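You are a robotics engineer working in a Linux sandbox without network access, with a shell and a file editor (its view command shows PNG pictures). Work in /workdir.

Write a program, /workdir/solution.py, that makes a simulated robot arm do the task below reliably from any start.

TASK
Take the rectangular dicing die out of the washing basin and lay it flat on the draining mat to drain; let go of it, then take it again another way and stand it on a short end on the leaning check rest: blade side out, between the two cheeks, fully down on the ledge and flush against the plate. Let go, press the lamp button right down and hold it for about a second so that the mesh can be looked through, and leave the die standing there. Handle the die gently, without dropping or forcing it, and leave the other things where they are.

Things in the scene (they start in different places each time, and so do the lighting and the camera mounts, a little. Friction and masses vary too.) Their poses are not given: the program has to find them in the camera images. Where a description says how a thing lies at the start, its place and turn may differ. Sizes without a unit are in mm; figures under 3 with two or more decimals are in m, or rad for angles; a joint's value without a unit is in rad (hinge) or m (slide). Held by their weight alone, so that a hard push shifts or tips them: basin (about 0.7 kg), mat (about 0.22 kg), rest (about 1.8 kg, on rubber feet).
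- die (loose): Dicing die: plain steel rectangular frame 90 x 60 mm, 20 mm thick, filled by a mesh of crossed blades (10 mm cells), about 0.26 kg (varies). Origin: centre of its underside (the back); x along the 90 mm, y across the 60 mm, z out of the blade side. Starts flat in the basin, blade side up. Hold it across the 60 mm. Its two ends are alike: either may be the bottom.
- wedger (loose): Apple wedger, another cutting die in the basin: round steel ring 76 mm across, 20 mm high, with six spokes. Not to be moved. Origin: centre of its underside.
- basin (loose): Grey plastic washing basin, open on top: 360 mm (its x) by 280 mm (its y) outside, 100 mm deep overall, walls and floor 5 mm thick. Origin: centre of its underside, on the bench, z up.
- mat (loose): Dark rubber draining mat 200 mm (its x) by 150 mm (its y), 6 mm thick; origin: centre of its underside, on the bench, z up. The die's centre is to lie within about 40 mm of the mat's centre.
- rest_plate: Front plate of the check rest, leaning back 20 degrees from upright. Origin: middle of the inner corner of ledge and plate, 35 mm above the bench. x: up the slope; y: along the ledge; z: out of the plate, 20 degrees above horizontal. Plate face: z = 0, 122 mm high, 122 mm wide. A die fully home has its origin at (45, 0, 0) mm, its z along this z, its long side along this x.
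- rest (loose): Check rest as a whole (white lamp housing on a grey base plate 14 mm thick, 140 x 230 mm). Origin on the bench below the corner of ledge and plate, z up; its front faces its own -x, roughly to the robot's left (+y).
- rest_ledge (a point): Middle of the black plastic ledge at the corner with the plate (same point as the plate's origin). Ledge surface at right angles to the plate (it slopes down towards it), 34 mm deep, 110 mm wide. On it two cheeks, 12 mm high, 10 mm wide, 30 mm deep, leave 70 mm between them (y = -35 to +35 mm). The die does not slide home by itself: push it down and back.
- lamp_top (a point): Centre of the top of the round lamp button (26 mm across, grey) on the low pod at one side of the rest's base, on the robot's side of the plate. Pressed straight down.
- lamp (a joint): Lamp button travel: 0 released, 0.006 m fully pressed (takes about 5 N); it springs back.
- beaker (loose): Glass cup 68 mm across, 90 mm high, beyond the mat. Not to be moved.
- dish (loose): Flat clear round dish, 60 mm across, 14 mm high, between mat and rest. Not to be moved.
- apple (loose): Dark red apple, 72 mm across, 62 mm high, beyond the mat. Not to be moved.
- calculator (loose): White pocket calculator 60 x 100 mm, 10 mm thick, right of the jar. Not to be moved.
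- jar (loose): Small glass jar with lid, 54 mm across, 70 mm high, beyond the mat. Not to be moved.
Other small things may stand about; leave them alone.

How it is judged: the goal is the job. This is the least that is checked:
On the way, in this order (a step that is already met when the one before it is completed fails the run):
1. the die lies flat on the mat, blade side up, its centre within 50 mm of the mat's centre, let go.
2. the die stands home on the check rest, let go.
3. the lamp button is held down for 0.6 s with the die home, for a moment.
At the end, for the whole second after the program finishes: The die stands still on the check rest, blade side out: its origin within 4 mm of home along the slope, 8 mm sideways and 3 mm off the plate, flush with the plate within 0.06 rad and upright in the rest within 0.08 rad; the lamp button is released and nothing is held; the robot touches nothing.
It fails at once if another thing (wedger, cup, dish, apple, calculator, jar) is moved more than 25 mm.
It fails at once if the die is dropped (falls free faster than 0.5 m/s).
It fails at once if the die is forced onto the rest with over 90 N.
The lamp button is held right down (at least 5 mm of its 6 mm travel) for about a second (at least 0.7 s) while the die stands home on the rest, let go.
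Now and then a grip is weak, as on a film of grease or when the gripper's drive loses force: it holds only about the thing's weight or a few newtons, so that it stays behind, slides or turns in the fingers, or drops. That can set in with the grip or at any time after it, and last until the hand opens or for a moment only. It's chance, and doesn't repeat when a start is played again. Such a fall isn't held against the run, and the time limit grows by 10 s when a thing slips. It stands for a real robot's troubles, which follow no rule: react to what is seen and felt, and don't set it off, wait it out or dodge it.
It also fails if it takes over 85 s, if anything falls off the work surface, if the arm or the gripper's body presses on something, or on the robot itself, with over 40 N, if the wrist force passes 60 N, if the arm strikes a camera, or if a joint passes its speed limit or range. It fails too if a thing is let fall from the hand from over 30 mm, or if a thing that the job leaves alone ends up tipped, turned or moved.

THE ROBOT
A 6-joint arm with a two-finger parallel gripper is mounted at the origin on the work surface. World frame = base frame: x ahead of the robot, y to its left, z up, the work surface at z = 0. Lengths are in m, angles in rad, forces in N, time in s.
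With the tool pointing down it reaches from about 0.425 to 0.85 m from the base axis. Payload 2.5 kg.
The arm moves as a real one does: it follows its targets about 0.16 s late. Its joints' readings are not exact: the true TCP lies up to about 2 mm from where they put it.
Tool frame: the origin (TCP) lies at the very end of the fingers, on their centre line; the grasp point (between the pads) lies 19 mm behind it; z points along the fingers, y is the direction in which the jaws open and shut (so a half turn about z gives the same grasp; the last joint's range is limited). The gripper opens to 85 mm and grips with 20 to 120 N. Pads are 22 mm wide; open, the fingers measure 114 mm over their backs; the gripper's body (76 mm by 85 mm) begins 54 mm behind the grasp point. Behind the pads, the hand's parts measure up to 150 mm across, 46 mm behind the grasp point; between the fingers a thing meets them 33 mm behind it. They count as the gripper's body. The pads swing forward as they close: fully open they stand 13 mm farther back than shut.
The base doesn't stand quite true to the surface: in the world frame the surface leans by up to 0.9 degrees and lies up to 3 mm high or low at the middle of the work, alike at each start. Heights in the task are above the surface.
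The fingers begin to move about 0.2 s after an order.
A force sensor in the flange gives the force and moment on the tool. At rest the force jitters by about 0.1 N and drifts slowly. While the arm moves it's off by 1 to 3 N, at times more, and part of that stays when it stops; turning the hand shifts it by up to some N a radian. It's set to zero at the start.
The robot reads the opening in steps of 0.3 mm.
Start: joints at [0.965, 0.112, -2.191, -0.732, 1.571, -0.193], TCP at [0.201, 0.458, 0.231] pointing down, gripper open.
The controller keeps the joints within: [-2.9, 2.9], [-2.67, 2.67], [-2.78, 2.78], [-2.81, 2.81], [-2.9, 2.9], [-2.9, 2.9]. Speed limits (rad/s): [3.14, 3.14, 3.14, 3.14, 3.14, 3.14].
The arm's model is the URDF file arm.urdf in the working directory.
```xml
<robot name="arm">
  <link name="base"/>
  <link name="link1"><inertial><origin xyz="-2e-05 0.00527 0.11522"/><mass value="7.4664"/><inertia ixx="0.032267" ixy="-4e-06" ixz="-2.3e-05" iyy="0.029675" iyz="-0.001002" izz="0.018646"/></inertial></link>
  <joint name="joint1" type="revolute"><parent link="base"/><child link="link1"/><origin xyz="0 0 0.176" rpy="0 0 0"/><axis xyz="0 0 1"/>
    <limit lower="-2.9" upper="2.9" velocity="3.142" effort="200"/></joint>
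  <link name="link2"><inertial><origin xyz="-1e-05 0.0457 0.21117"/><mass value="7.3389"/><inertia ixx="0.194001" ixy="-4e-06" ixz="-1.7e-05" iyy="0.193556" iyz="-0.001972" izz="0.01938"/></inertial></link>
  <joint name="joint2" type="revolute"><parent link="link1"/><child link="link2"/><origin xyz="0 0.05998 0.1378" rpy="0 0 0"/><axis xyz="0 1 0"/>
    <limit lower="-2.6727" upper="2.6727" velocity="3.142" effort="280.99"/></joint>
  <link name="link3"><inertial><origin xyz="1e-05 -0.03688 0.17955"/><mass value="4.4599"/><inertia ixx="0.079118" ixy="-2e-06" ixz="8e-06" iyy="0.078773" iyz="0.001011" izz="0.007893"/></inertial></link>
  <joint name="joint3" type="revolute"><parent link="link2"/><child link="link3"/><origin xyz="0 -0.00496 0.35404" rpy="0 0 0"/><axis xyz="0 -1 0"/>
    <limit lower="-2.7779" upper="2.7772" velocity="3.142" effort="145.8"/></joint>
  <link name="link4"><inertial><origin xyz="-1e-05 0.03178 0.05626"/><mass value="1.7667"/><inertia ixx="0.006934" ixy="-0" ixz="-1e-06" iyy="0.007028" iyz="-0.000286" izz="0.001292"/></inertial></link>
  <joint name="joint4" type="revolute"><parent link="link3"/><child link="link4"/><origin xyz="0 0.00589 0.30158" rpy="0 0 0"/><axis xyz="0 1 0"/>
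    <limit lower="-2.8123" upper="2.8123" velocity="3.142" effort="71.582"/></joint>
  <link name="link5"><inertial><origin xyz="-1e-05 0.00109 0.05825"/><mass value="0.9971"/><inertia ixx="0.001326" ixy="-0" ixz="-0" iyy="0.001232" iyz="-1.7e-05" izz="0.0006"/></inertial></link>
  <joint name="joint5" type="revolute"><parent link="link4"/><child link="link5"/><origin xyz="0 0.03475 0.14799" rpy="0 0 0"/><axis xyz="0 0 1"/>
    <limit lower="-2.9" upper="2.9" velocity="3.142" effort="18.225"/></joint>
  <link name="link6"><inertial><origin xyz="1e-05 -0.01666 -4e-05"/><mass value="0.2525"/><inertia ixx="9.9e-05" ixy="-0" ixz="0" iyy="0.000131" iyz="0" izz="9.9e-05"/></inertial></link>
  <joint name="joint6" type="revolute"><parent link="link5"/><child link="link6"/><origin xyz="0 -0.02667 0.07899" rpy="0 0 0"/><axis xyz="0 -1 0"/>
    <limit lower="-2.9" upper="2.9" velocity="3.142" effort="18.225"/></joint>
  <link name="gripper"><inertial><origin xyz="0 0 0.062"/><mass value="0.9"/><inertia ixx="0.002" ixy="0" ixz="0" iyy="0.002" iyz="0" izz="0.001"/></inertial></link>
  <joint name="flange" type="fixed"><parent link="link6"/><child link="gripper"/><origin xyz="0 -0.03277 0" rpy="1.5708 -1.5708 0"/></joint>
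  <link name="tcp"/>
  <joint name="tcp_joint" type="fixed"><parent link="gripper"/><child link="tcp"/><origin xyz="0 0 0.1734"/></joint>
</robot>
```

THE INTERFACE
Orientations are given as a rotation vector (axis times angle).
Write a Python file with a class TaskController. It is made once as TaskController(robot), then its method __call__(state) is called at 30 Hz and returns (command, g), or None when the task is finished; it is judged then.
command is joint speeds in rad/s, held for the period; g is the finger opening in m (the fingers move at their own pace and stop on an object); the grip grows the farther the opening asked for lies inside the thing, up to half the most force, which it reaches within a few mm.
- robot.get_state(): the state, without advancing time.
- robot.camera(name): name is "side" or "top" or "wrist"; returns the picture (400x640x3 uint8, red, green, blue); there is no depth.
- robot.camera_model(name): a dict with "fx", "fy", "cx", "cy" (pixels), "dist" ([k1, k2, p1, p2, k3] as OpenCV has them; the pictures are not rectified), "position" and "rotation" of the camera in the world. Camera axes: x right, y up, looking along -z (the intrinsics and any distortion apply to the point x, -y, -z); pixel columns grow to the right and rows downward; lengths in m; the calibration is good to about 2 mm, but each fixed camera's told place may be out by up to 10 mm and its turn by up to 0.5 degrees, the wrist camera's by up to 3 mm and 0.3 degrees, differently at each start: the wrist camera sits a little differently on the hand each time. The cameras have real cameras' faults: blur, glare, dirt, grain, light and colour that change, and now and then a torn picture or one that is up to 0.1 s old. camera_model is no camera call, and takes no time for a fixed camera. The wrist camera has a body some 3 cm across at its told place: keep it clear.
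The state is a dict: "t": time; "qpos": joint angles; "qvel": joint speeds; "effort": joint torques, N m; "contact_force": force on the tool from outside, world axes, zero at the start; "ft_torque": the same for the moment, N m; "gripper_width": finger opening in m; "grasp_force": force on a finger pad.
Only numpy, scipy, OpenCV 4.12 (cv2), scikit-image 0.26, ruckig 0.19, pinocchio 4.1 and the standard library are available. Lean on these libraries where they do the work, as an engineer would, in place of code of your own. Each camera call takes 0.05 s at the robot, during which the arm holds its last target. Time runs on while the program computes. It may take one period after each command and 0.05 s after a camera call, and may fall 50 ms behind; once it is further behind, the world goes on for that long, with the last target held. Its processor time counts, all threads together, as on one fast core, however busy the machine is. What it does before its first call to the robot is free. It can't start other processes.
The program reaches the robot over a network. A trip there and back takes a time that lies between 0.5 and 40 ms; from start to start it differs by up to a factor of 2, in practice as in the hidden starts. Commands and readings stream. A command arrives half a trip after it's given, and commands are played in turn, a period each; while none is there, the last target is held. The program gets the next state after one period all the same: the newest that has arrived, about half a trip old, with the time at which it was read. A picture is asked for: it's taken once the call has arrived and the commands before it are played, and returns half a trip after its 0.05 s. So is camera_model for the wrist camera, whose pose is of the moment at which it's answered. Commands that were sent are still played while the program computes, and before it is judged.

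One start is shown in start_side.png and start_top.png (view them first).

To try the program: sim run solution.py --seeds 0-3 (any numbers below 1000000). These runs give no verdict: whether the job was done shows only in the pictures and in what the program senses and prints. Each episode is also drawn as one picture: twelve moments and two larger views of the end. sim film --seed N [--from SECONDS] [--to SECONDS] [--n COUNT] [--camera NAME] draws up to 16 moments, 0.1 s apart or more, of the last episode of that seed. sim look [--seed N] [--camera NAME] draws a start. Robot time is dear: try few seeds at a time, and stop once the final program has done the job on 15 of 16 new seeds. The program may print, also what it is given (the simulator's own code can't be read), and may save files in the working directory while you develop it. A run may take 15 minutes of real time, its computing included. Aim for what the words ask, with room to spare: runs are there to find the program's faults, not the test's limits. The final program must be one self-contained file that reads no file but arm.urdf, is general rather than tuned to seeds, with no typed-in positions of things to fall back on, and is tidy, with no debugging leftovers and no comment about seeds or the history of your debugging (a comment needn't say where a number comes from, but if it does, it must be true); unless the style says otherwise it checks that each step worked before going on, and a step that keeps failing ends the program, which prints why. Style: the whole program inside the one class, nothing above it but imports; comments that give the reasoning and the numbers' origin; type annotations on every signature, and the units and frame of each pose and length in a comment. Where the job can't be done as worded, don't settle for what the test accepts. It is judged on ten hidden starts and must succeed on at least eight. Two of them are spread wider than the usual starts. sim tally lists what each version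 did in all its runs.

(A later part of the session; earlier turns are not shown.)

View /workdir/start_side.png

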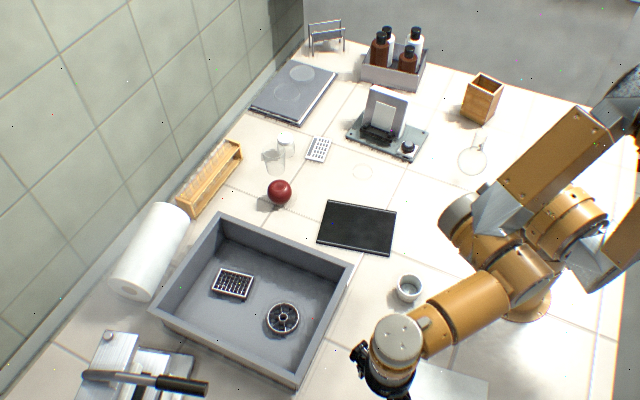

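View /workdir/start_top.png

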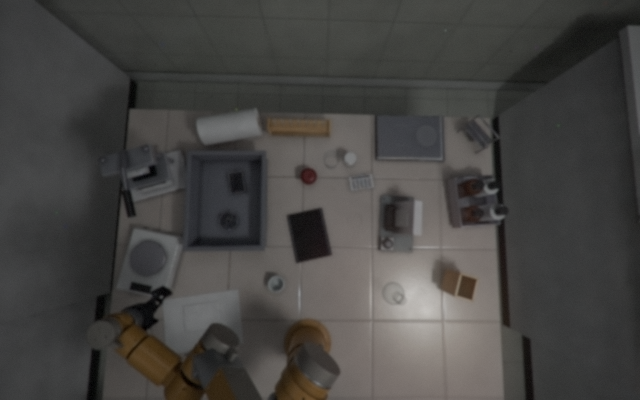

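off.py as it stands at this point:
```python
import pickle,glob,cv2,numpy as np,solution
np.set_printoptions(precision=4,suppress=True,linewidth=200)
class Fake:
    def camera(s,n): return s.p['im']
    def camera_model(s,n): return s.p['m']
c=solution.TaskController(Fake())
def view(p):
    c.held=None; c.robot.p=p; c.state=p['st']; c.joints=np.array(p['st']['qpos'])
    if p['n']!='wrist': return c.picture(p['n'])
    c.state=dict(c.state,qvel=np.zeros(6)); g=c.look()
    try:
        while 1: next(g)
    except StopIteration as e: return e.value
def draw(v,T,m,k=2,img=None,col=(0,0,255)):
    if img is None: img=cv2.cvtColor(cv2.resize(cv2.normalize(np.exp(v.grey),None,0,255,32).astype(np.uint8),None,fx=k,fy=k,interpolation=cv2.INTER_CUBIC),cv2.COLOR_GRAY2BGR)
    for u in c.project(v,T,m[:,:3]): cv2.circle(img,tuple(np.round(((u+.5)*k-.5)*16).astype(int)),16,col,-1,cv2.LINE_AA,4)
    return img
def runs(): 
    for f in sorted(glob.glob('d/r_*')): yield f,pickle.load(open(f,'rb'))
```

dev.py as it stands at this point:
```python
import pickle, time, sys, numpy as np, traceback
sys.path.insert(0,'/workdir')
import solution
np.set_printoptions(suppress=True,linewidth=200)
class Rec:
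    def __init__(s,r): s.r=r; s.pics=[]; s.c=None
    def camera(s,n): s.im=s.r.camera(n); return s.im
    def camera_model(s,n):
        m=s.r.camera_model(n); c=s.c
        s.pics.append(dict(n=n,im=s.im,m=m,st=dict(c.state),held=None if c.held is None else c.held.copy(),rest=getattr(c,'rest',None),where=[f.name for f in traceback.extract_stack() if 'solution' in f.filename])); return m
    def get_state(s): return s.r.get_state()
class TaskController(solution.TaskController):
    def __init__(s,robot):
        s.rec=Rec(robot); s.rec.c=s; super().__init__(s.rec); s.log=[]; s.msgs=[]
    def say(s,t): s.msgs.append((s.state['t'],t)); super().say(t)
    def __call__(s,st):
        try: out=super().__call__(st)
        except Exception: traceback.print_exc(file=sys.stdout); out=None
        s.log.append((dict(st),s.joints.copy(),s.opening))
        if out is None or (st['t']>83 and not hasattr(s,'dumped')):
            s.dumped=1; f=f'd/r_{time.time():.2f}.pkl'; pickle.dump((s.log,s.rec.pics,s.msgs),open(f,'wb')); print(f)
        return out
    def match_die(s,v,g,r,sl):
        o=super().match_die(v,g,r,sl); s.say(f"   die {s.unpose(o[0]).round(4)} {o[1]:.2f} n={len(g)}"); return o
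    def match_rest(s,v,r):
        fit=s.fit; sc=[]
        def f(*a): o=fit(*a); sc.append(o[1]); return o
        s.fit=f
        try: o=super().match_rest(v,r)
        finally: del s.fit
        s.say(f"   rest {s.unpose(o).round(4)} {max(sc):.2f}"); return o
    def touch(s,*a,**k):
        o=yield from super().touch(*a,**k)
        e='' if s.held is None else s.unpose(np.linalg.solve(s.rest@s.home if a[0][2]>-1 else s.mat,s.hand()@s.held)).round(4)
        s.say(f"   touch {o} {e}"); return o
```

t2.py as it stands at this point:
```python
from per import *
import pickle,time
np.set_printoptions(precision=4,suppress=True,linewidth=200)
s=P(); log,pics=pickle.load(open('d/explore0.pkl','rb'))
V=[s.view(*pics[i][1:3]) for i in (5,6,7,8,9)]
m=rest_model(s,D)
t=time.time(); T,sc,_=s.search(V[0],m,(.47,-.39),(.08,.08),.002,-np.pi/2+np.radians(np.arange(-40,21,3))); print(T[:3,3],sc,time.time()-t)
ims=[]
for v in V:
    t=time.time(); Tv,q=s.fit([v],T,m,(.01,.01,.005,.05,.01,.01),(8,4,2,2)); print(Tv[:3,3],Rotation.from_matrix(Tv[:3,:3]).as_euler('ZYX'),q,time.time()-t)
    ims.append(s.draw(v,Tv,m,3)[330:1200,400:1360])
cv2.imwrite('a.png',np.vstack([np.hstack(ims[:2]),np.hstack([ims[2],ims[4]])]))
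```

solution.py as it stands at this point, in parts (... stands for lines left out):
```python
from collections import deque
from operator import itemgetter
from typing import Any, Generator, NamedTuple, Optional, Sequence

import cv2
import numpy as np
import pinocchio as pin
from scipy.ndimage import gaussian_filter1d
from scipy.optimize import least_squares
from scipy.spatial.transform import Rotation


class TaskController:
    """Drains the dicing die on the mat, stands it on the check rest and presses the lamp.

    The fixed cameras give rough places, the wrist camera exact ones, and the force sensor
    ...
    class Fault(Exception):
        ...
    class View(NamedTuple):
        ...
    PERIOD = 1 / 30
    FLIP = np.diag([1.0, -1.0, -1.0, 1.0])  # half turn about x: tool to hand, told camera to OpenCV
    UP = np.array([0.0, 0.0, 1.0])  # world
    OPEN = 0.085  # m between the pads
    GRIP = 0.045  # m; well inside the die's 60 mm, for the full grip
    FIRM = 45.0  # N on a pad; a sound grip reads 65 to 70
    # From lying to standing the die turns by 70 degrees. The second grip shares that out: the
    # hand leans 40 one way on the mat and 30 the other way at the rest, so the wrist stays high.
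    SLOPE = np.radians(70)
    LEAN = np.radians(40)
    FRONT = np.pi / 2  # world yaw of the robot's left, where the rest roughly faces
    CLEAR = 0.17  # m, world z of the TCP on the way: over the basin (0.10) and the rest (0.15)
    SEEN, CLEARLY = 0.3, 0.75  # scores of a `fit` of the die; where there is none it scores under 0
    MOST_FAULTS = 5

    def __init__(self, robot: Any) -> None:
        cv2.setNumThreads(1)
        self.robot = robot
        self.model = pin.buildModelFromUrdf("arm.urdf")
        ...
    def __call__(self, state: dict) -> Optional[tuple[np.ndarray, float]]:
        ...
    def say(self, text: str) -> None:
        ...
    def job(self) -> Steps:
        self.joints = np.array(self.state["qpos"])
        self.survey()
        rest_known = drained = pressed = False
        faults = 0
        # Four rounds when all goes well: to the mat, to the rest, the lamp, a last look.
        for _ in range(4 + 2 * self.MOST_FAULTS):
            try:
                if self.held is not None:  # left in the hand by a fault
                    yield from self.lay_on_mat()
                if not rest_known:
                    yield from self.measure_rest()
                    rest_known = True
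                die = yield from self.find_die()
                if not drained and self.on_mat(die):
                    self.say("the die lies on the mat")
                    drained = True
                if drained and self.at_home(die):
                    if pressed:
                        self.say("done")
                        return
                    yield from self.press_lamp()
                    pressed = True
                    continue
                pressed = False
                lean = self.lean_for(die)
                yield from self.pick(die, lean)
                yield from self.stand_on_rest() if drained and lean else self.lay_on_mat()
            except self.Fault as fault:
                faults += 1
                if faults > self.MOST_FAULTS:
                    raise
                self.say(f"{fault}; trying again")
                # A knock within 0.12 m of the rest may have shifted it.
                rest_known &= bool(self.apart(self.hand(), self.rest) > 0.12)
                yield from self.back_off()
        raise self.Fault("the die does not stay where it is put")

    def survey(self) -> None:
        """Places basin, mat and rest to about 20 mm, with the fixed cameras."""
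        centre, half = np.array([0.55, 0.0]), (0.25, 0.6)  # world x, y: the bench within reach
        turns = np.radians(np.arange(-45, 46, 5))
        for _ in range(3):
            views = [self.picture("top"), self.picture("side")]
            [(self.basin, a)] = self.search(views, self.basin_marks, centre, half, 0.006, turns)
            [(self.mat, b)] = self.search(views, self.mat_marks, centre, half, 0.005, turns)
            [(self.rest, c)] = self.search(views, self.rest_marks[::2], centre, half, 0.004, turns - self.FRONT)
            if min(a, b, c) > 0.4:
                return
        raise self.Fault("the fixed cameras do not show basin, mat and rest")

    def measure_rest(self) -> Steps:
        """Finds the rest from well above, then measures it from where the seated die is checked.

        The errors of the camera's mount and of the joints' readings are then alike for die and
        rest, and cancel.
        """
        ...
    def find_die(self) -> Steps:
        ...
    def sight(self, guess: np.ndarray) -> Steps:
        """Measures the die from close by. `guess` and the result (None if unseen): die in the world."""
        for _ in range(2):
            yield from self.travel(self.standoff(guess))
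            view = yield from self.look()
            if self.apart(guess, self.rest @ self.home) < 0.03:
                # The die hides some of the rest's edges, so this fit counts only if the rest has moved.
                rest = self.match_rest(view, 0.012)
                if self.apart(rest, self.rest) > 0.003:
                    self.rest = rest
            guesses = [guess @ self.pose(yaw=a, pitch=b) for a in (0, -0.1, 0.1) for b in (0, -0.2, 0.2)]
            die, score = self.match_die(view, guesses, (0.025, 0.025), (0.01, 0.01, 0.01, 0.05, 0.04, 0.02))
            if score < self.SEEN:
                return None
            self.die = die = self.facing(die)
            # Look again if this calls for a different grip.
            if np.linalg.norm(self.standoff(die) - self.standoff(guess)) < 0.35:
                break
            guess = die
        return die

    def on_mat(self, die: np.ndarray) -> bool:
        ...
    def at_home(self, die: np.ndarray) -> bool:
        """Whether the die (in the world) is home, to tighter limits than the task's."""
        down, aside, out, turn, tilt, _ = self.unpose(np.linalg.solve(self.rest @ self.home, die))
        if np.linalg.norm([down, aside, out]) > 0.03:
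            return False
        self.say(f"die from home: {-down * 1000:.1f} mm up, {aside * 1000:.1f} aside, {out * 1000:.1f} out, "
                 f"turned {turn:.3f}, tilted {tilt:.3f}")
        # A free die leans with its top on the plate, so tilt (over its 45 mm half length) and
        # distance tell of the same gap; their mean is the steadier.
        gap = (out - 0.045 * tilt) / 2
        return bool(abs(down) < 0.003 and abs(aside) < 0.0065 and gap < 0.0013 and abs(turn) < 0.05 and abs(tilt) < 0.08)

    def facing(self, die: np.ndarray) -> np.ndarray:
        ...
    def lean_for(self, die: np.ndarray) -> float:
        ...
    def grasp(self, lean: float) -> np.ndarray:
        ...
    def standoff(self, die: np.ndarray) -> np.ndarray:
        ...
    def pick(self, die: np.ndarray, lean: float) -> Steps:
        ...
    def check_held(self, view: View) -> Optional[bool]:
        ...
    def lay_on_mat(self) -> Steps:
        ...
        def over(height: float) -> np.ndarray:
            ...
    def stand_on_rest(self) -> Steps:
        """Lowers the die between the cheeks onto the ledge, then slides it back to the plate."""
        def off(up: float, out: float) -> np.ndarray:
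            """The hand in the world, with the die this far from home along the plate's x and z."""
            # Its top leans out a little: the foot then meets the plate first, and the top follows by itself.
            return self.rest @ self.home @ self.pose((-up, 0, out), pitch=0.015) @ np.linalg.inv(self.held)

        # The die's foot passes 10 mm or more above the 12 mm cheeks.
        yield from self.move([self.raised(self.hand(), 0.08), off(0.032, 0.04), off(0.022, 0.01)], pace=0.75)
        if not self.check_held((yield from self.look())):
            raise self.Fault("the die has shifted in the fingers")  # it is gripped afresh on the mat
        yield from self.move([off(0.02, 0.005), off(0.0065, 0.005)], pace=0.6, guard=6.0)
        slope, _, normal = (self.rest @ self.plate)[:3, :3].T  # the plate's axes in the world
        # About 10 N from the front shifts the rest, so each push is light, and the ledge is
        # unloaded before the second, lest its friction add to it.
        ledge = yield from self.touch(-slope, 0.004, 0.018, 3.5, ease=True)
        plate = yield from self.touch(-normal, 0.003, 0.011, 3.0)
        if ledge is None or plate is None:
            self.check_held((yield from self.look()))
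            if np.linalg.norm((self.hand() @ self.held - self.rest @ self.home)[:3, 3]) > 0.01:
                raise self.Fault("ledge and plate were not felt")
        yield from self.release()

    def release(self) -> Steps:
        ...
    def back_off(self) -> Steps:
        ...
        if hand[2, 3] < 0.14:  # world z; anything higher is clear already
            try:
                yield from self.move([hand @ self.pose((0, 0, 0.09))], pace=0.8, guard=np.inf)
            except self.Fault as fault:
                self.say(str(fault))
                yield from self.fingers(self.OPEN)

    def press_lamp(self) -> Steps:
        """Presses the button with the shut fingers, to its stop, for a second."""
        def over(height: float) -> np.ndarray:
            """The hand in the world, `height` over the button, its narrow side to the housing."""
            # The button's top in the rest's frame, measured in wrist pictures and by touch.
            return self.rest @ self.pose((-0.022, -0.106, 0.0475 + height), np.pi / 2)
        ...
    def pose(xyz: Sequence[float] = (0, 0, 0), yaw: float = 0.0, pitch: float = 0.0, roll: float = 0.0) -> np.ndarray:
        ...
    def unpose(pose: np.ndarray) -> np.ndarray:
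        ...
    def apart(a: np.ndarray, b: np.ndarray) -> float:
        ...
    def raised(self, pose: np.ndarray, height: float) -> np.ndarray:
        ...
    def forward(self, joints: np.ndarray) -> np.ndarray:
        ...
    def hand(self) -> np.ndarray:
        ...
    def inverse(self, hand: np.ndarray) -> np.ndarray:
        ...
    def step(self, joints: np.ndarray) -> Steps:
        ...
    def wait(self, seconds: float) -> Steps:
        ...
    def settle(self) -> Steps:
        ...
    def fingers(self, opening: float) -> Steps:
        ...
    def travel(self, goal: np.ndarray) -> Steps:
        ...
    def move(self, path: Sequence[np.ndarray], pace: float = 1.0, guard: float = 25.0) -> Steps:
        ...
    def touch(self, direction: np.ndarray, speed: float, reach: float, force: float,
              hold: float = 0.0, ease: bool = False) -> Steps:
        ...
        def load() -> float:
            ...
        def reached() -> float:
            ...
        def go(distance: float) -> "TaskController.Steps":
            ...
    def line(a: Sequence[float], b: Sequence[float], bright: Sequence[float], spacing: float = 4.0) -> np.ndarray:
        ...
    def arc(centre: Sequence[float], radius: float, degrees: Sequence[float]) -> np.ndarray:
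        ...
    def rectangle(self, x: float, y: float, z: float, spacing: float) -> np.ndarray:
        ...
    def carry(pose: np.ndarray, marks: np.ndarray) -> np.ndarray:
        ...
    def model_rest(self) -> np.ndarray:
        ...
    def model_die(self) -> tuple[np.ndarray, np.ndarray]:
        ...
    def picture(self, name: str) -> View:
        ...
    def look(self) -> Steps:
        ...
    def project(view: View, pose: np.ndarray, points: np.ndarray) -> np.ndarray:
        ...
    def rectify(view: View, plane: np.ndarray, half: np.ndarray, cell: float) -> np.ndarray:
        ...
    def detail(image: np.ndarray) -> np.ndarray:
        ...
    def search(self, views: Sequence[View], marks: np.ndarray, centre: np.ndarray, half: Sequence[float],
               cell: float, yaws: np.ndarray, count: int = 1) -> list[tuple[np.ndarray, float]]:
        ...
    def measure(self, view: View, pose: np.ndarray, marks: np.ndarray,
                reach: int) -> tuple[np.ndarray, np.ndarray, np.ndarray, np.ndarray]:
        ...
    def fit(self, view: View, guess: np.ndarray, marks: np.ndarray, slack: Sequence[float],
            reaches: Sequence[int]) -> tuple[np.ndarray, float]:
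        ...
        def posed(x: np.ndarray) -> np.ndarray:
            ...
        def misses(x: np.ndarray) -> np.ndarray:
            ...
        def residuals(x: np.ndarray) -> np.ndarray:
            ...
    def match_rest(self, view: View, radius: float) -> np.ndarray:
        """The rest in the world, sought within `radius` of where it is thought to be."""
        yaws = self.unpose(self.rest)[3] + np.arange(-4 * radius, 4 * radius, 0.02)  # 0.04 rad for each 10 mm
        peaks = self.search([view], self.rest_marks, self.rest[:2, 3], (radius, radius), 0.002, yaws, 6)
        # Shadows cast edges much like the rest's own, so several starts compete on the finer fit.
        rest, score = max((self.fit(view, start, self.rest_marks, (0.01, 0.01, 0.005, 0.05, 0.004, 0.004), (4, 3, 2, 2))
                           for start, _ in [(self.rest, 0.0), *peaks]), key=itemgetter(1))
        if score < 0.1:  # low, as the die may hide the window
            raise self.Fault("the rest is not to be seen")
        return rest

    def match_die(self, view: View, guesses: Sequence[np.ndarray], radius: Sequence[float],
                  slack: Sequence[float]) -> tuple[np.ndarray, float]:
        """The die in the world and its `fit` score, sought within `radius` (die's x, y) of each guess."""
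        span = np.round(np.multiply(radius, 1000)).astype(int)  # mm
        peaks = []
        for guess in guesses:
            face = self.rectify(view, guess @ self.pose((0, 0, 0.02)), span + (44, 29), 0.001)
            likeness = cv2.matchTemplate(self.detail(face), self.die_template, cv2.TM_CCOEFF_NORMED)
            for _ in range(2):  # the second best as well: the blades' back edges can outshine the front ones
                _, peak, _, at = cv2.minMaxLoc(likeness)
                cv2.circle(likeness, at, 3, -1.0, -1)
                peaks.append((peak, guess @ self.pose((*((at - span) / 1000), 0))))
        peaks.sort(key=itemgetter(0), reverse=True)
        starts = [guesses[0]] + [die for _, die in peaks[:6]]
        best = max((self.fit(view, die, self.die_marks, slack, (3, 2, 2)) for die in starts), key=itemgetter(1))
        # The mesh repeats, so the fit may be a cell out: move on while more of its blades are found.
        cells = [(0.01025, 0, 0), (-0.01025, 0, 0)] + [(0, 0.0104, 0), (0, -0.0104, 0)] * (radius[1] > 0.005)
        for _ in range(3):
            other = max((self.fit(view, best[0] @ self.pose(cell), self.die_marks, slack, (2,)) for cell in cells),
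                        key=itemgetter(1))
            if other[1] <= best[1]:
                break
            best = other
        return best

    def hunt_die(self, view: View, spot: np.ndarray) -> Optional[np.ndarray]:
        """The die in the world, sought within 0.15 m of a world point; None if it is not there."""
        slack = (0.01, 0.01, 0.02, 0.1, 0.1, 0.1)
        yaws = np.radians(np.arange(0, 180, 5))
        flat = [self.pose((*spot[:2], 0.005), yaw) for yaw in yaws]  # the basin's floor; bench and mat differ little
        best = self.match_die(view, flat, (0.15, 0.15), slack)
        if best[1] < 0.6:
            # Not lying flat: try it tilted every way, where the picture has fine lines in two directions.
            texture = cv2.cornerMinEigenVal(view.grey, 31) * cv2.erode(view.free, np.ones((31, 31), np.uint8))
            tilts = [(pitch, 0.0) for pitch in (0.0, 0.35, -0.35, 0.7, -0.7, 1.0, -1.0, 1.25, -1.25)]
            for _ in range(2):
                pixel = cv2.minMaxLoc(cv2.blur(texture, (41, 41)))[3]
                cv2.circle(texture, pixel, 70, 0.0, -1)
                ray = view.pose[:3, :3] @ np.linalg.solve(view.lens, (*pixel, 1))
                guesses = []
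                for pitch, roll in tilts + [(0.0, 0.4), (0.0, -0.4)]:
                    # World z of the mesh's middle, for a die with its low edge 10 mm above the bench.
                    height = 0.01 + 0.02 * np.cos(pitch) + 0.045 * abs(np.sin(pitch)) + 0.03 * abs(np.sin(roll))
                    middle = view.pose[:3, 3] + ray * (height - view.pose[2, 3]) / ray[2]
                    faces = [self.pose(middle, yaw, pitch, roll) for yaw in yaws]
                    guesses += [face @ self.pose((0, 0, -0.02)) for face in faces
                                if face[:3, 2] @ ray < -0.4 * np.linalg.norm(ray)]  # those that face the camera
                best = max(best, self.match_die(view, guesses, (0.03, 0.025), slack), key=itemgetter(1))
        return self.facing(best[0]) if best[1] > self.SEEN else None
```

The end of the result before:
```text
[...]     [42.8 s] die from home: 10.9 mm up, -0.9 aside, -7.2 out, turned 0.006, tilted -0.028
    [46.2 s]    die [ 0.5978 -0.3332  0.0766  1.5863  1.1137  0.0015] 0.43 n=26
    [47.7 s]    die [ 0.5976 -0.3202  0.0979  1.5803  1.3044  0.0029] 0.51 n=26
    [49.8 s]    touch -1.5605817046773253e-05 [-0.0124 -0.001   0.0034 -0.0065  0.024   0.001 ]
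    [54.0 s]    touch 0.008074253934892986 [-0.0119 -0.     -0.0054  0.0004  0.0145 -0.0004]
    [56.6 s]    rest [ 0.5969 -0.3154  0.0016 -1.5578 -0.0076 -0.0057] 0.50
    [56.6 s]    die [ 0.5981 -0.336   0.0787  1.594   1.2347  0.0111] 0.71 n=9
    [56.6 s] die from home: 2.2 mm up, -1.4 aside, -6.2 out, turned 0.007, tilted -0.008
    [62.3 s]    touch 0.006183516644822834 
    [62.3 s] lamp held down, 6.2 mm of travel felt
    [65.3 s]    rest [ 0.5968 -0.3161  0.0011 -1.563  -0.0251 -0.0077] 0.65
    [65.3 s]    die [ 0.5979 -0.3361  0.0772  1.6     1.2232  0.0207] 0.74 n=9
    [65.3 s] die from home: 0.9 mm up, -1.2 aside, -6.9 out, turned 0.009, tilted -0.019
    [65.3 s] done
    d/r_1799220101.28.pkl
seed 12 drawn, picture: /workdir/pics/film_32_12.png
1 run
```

```bash
cd /workdir; python3 - <<'E'
from off import *
def P(f,ts):
    log,pics,msgs=pickle.load(open(f,'rb')); return [min(pics,key=lambda p:abs(p['st']['t']-t)) for t in ts]
ps=P('d/r_1799220101.28.pkl',(4.2,42.5,65))+P('d/r_1799220104.47.pkl',(4.1,31,56.5))
ims=[cv2.resize(cv2.normalize(p['im'][20:380,120:500,::-1],None,0,255,32),None,fx=1.7,fy=1.7,interpolation=cv2.INTER_CUBIC) for p in ps]
cv2.imwrite('a.png',np.vstack([np.hstack(ims[i:i+3]) for i in (0,3)]))
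p=ps[1]; v=view(p); g=p['rest']@c.home
for x in (-.0205,-.01025,0,.01025):
    d,s=c.fit(v,g@c.pose((x,0,-.002)),c.die_marks,(0.01, 0.01, 0.01, 0.05, 0.04, 0.02),(3,2,2)); print(c.unpose(np.linalg.solve(g,d)),s)
cv2.imwrite('b.png',np.hstack([draw(v,g,c.die_marks,5)[700:1500,1200:1900],draw(v,g,c.die_marks[:0],5)[700:1500,1200:1900]]))
E
```

View /workdir/a.png

View /workdir/b.png

```text
[-0.0184 -0.0005 -0.0027 -0.0028 -0.032  -0.012 ] 0.5186567164179104
[-0.0085 -0.0004 -0.0024 -0.0026 -0.0181 -0.0083] 0.6753731343283582
[ 0.0015 -0.0004 -0.0022 -0.0026 -0.0104 -0.0067] 0.6865671641791045
[ 0.0125 -0.0003 -0.0027 -0.0013 -0.012  -0.0026] 0.4962686567164179
```

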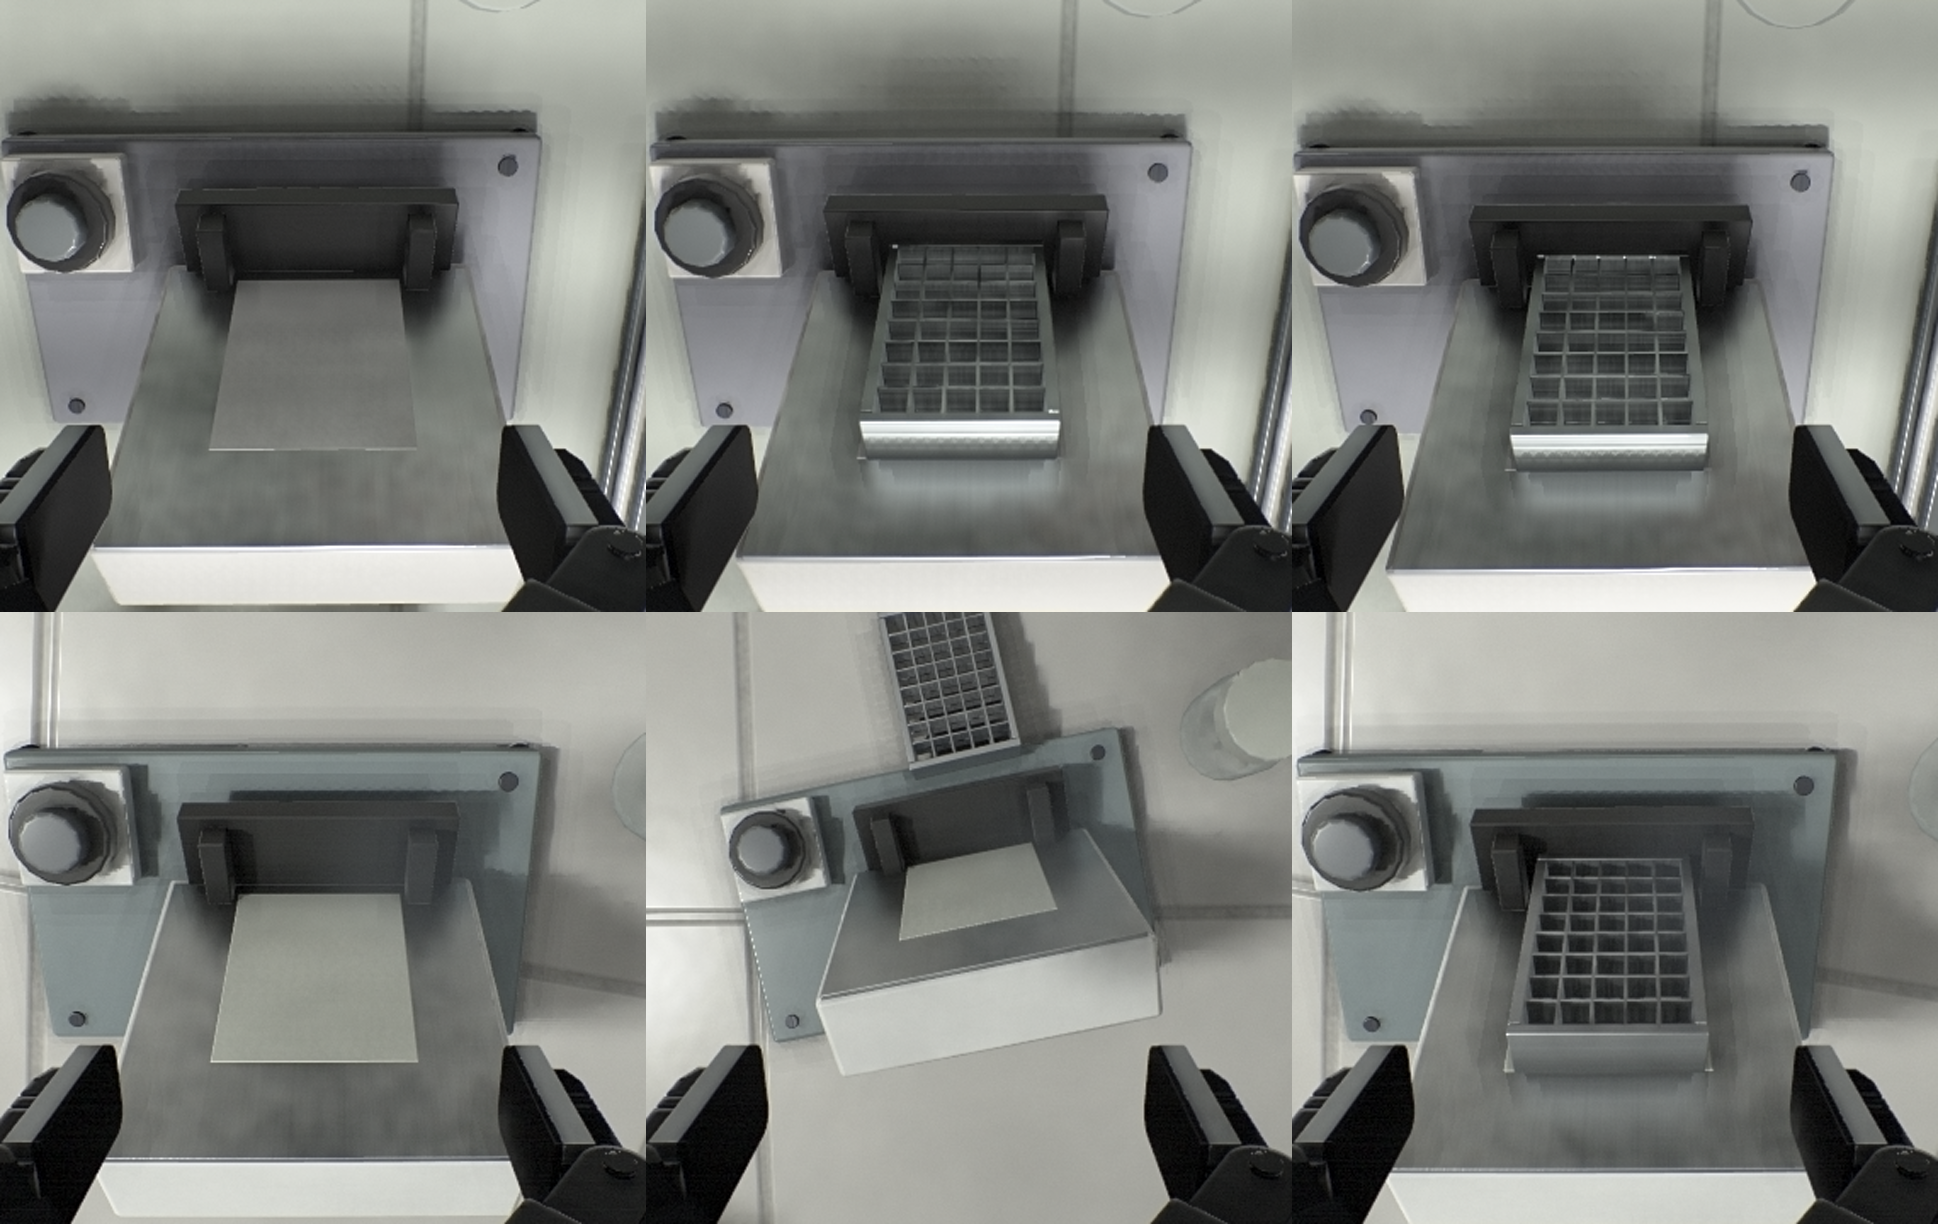

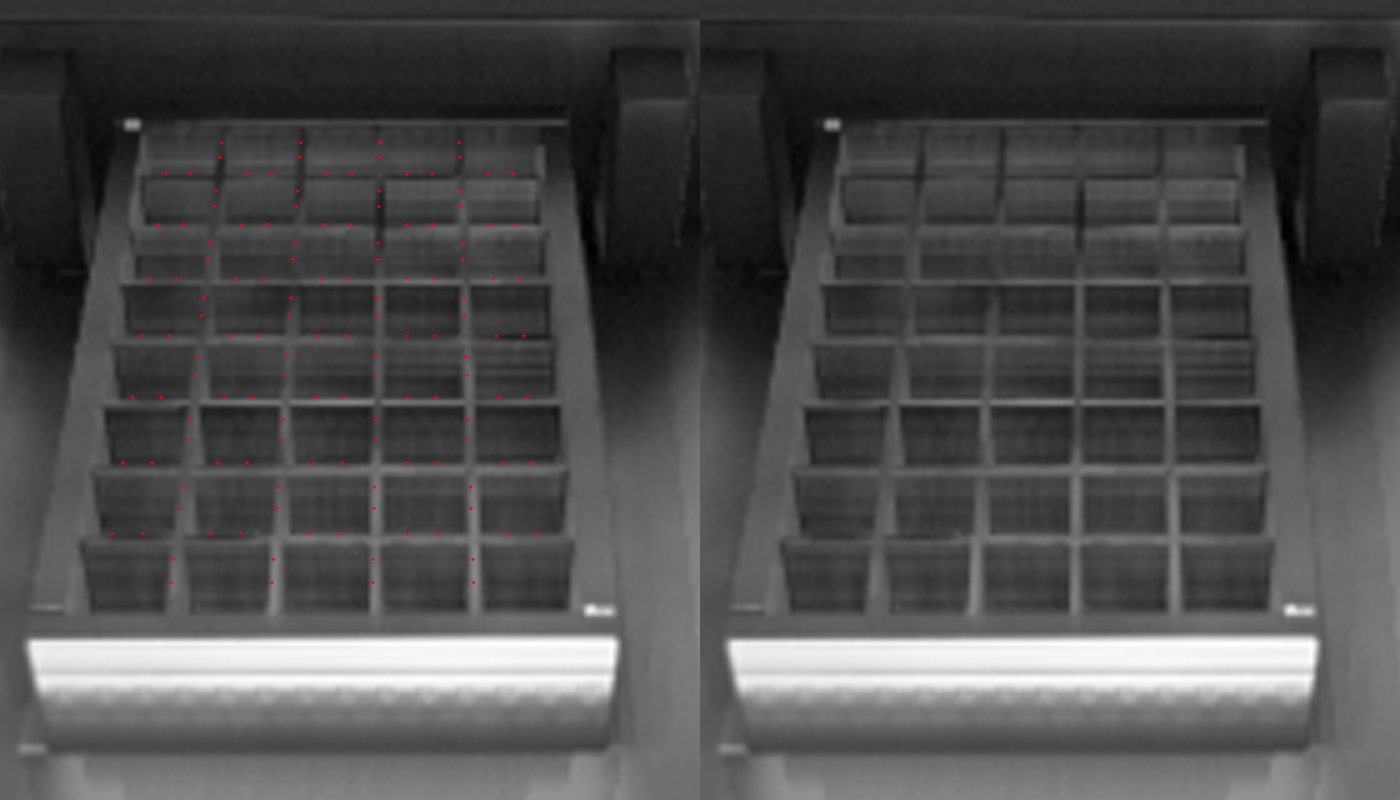

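```bash
cd /workdir; python3 - <<'E'
s=open('solution.py').read()
def rep(a,b):
    global s
    assert s.count(a)==1,(s.count(a),a)
    s=s.replace(a,b)
def between(a,b,new):
    global s
    i=s.index(a); j=s.index(b,i); s=s[:i]+new+s[j:]
between("            if self.apart(guess, self.rest @ self.home) < 0.03:","            if score < self.SEEN",'''            guesses = [guess @ self.pose(yaw=a, pitch=b) for a in (0, -0.1, 0.1) for b in (0, -0.2, 0.2)]
            slack = (0.01, 0.01, 0.01, 0.05, 0.04, 0.02)
            die, score = self.match_die(view, guesses, (0.025, 0.025), slack)
            home = self.rest @ self.home
            if self.apart(die, home) < 0.03:
                # The ledge can shade the lowest blades, and then a pose one cell higher fits as
                # well. Nothing would hold the die there, so home wins if it is nearly as good.
                seated, rival = self.match_die(view, [home], (0.006, 0.006), slack, shifts=0)
                if rival > score - 0.15 and np.linalg.norm((seated - home)[:3, 3]) < 0.007:
                    die, score = seated, rival
''')
rep("""                  slack: Sequence[float]) -> tuple[np.ndarray, float]:
        \"\"\"The die in the world and its `fit` score, sought within `radius` (die's x, y) of each guess.\"\"\"""","""                  slack: Sequence[float], shifts: int = 3) -> tuple[np.ndarray, float]:
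        \"\"\"The die in the world and its `fit` score, sought within `radius` (die's x, y) of each guess.

        `slack` is as for `fit`; the result may then move on by up to `shifts` whole cells.
        \"\"\"""")
rep("""        for _ in range(3):
            other =""","""        for _ in range(shifts):
            other =""")
rep("""                if not rest_known:
""","""                # The rest is measured with the die away from it, since the die would hide its edges.
                if not rest_known and (self.die is None or self.apart(self.die, self.rest) > 0.12):
""")
rep("        if score < 0.1:  # low, as the die may hide the window\n","        if score < 0.2:\n")
rep("""        # distance tell of the same gap; their mean is the steadier.
""","""        # distance tell of the same gap; their mean is the steadier. A flush die reads about -1 mm.
""")
rep("gap < 0.0013","gap < 0.001")
rep("off(0.032, 0.04), off(0.022, 0.01)]","off(0.034, 0.04), off(0.024, 0.011)]")
rep("[off(0.02, 0.005), off(0.0065, 0.005)]","[off(0.022, 0.006), off(0.0075, 0.006)]")
rep("# The die's foot passes 10 mm or more above the 12 mm cheeks.","# The die's foot comes in well above the 12 mm cheeks.")
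rep("self.touch(-normal, 0.003, 0.011, 3.0)","self.touch(-normal, 0.003, 0.012, 3.0)")
open('solution.py','w').write(s)
E
sed -i 's/def match_die(s,v,g,r,sl):/def match_die(s,v,g,r,sl,**k):/; s/super().match_die(v,g,r,sl)/super().match_die(v,g,r,sl,**k)/' dev.py
cat > t11.py <<'E'
from off import *
import time
for f,(log,pics,msgs) in list(runs())[-5:]:
    for p in [p for p in pics if p['n']=='wrist' and ('sight' in p['where'] or 'press_lamp' in p['where'])][-2:]:
        v=view(p); h=p['rest']@c.home; t=time.time(); d=c.hunt_die(v,np.r_[h[:2,3],.02])
        print(f[-9:],None if d is None else c.unpose(np.linalg.solve(h,d)),round(time.time()-t,2))
    for p in [p for p in pics if p['n']=='wrist' and 'measure_rest' in p['where']][:1]:
        v=view(p); t=time.time(); print('  no die:',c.hunt_die(v,np.r_[p['rest'][:2,3],.02]),round(time.time()-t,2))
E
python3 t11.py
```

```text
76.95.pkl [ 0.1449 -0.0769  0.1913  0.1632 -1.2194 -0.1567] 7.59
76.95.pkl [ 0.0007  0.0002 -0.0023  0.0001 -0.0255  0.0182] 6.81
  no die: None 7.54
85.68.pkl [ 0.002  -0.0005 -0.0018  0.0011 -0.0444 -0.032 ] 6.68
85.68.pkl [ 0.0015  0.0046 -0.0016  0.0034 -0.0261  0.0157] 6.7
  no die: None 7.61
80.76.pkl [ 0.0115 -0.0005 -0.0021  0.0011 -0.0105 -0.0021] 0.79
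80.76.pkl [ 0.0132 -0.0003 -0.0031 -0.0003 -0.0204 -0.0045] 0.86
  no die: None 7.87
01.28.pkl [-0.0022 -0.0014 -0.0062  0.0076 -0.0083  0.0035] 7.87
01.28.pkl [-0.0008 -0.0011 -0.007   0.0098 -0.0204  0.0078] 7.92
  no die: None 7.8
04.47.pkl [ 0.001  -0.0006 -0.0021  0.0012 -0.0033 -0.0026] 7.65
04.47.pkl [ 0.0012 -0.0006 -0.0019  0.0019 -0.002  -0.0042] 7.61
  no die: None 7.35
```

```bash
cd /workdir; cat > t12.py <<'E'
from off import *
import cProfile,pstats
f,(log,pics,msgs)=list(runs())[-5]
p=[p for p in pics if p['n']=='wrist' and ('sight' in p['where'] or 'press_lamp' in p['where'])][-2]
v=view(p); h=p['rest']@c.home
md=c.match_die
def m(*a,**k):
    o=md(*a,**k); print(len(a[1]),c.unpose(o[0]),o[1]); return o
c.match_die=m
cProfile.run("d=c.hunt_die(v,np.r_[h[:2,3],.02])",'/tmp/p'); pstats.Stats('/tmp/p').sort_stats('tottime').print_stats(6)
cv2.imwrite('a.png',draw(v,d,c.die_marks))
E
python3 t12.py | cut -c1-150
```

View /workdir/a.png

```text
36 [ 0.4926 -0.3131  0.005   0.     -0.      0.    ] 0.0
330 [ 0.5823 -0.0893  0.0034  1.5685  0.0081  0.0023] 1.0
318 [ 0.5823 -0.0893  0.0034  1.5685  0.0082  0.0023] 1.0
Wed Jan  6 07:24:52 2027    /tmp/p

         329004 function calls (327943 primitive calls) in 8.261 seconds

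   Ordered by: internal time
   List reduced from 288 to 6 due to restriction <6>

   ncalls  tottime  percall  cumtime  percall filename:lineno(function)
      684    5.797    0.008    5.797    0.008 {matchTemplate}
      684    0.508    0.001    0.508    0.001 {warpPerspective}
        3    0.176    0.059    8.210    2.737 /workdir/solution.py:746(match_die)
      684    0.117    0.000    0.117    0.000 {GaussianBlur}
      686    0.091    0.000    0.091    0.000 {blur}
```

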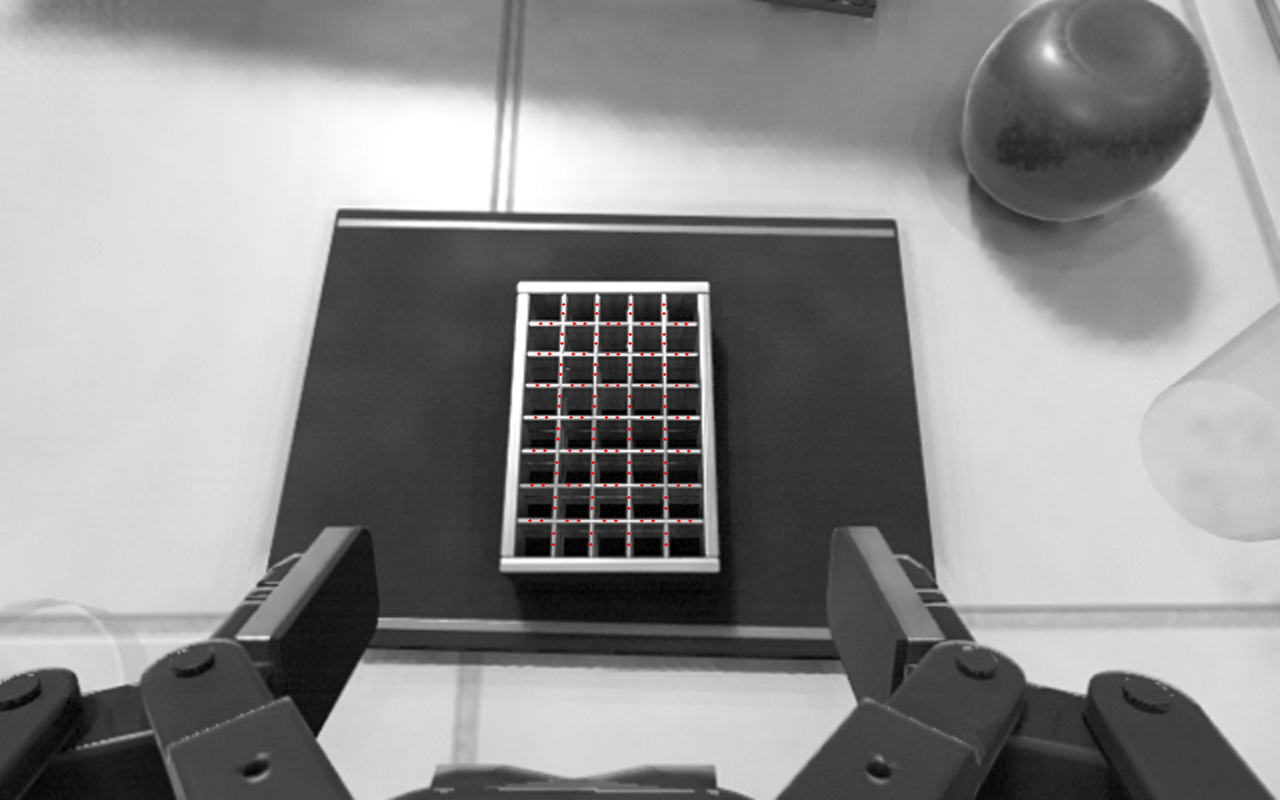

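```bash
cd /workdir; python3 - <<'E'
s=open('solution.py').read()
def rep(a,b):
    global s
    assert s.count(a)==1,(s.count(a),a)
    s=s.replace(a,b)
rep("            likeness = cv2.matchTemplate(self.detail(face), self.die_template, cv2.TM_CCOEFF_NORMED)\n","""            face = self.detail(face)
            # Correlation over the contrast under the template; for these sizes the FFT is much the faster.
            power = cv2.blur(face**2, self.die_template.shape[::-1])[29:-29, 44:-44]
            likeness = correlate(face, self.die_template, "valid", "fft") / np.sqrt(power + 1e-4)
""")
rep("cv2.circle(likeness, at, 3, -1.0, -1)","cv2.circle(likeness, at, 3, 0.0, -1)")
rep("from scipy.spatial","from scipy.signal import correlate\nfrom scipy.spatial")
i=s.index("        if best[1] < 0.6:\n"); j=s.index("        return self.facing(best[0])")
s=s[:i]+'''        # If it isn't lying flat, try it tilted every way where the picture has fine lines in two directions.
        texture = cv2.cornerMinEigenVal(view.grey, 31) * cv2.erode(view.free, np.ones((31, 31), np.uint8))
        tilts = [(pitch, 0.0) for pitch in np.linspace(-1.2, 1.2, 9)] + [(0.0, 0.4), (0.0, -0.4)]
        for _ in range(3):
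            if best[1] > self.CLEARLY:
                break
            pixel = cv2.minMaxLoc(cv2.blur(texture, (41, 41)))[3]
            cv2.circle(texture, pixel, 70, 0.0, -1)
            ray = view.pose[:3, :3] @ np.linalg.solve(view.lens, (*pixel, 1))
            guesses = []
            for pitch, roll in tilts:
                # World z of the mesh's middle, for a die with its low edge 10 mm above the bench.
                height = 0.01 + 0.02 * np.cos(pitch) + 0.045 * abs(np.sin(pitch)) + 0.03 * abs(np.sin(roll))
                middle = view.pose[:3, 3] + ray * (height - view.pose[2, 3]) / ray[2]
                faces = [self.pose(middle, yaw, pitch, roll) for yaw in yaws]
                guesses += [face @ self.pose((0, 0, -0.02)) for face in faces
                            if face[:3, 2] @ ray < -0.4 * np.linalg.norm(ray)]  # those that face the camera
            best = max(best, self.match_die(view, guesses, (0.03, 0.025), slack), key=itemgetter(1))
'''+s[j:]
rep("SEEN, CLEARLY = 0.3, 0.75  # scores of a `fit` of the die; where there is none it scores under 0","SEEN, CLEARLY = 0.4, 0.75  # scores of a `fit` of the die, out of 1")
open('solution.py','w').write(s)
E
python3 t11.py; python3 - <<'E'
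from off import *
log,pics=pickle.load(open('d/explore0.pkl','rb'))
md=c.match_die
def m(*a,**k):
    o=md(*a,**k); print('   ',len(a[1]),c.unpose(o[0])[:3],round(o[1],2)); return o
c.match_die=m
for i,sp in ((5,(.62,-.2)),(9,(.62,-.2)),(6,(.62,-.2))):
    v=view(dict(n='wrist',im=pics[i][1],m=pics[i][2],st=pics[i][3])); print(c.hunt_die(v,np.r_[sp,.02]))
E
```

```text
76.95.pkl [ 0.1449 -0.0769  0.1913  0.1632 -1.2194 -0.1567] 2.25
76.95.pkl [ 0.0007  0.0002 -0.0023  0.0002 -0.0251  0.0185] 5.21
  no die: None 5.39
85.68.pkl None 5.05
85.68.pkl None 5.16
  no die: None 5.54
80.76.pkl [ 0.0115 -0.0005 -0.0021  0.0011 -0.0105 -0.0021] 1.09
80.76.pkl [ 0.0009 -0.0003 -0.0018  0.003  -0.0037 -0.0009] 4.26
  no die: None 4.71
01.28.pkl [-0.0022 -0.0014 -0.0062  0.0076 -0.0082  0.0035] 4.74
01.28.pkl [-0.0008 -0.0011 -0.0069  0.0098 -0.0205  0.0079] 5.19
  no die: None 5.19
04.47.pkl [ 0.0009 -0.0006 -0.002   0.0012 -0.0029 -0.0025] 5.13
04.47.pkl [ 0.0012 -0.0006 -0.0019  0.0019 -0.0023 -0.0041] 2.29
  no die: None 4.88
    36 [ 0.656 -0.097  0.005] 0.0
    354 [ 0.3953 -0.3744  0.0153] -0.34
    354 [ 0.4743 -0.3992  0.0281] -0.4
    328 [ 0.6478 -0.1943  0.0164] 0.05
None
    36 [ 0.745  -0.3469  0.0032] -0.09
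    302 [ 0.4403 -0.4597  0.0252] -0.31
    287 [ 0.536  -0.3839  0.0333] -0.35
    314 [ 0.4152 -0.3557  0.027 ] -0.28
None
    36 [ 0.6785 -0.148   0.0073] 0.01
    314 [ 0.4241 -0.3167  0.039 ] -0.28
    328 [ 0.6337 -0.1671  0.0355] 0.04
    304 [ 0.4557 -0.3652  0.0344] -0.28
None
```

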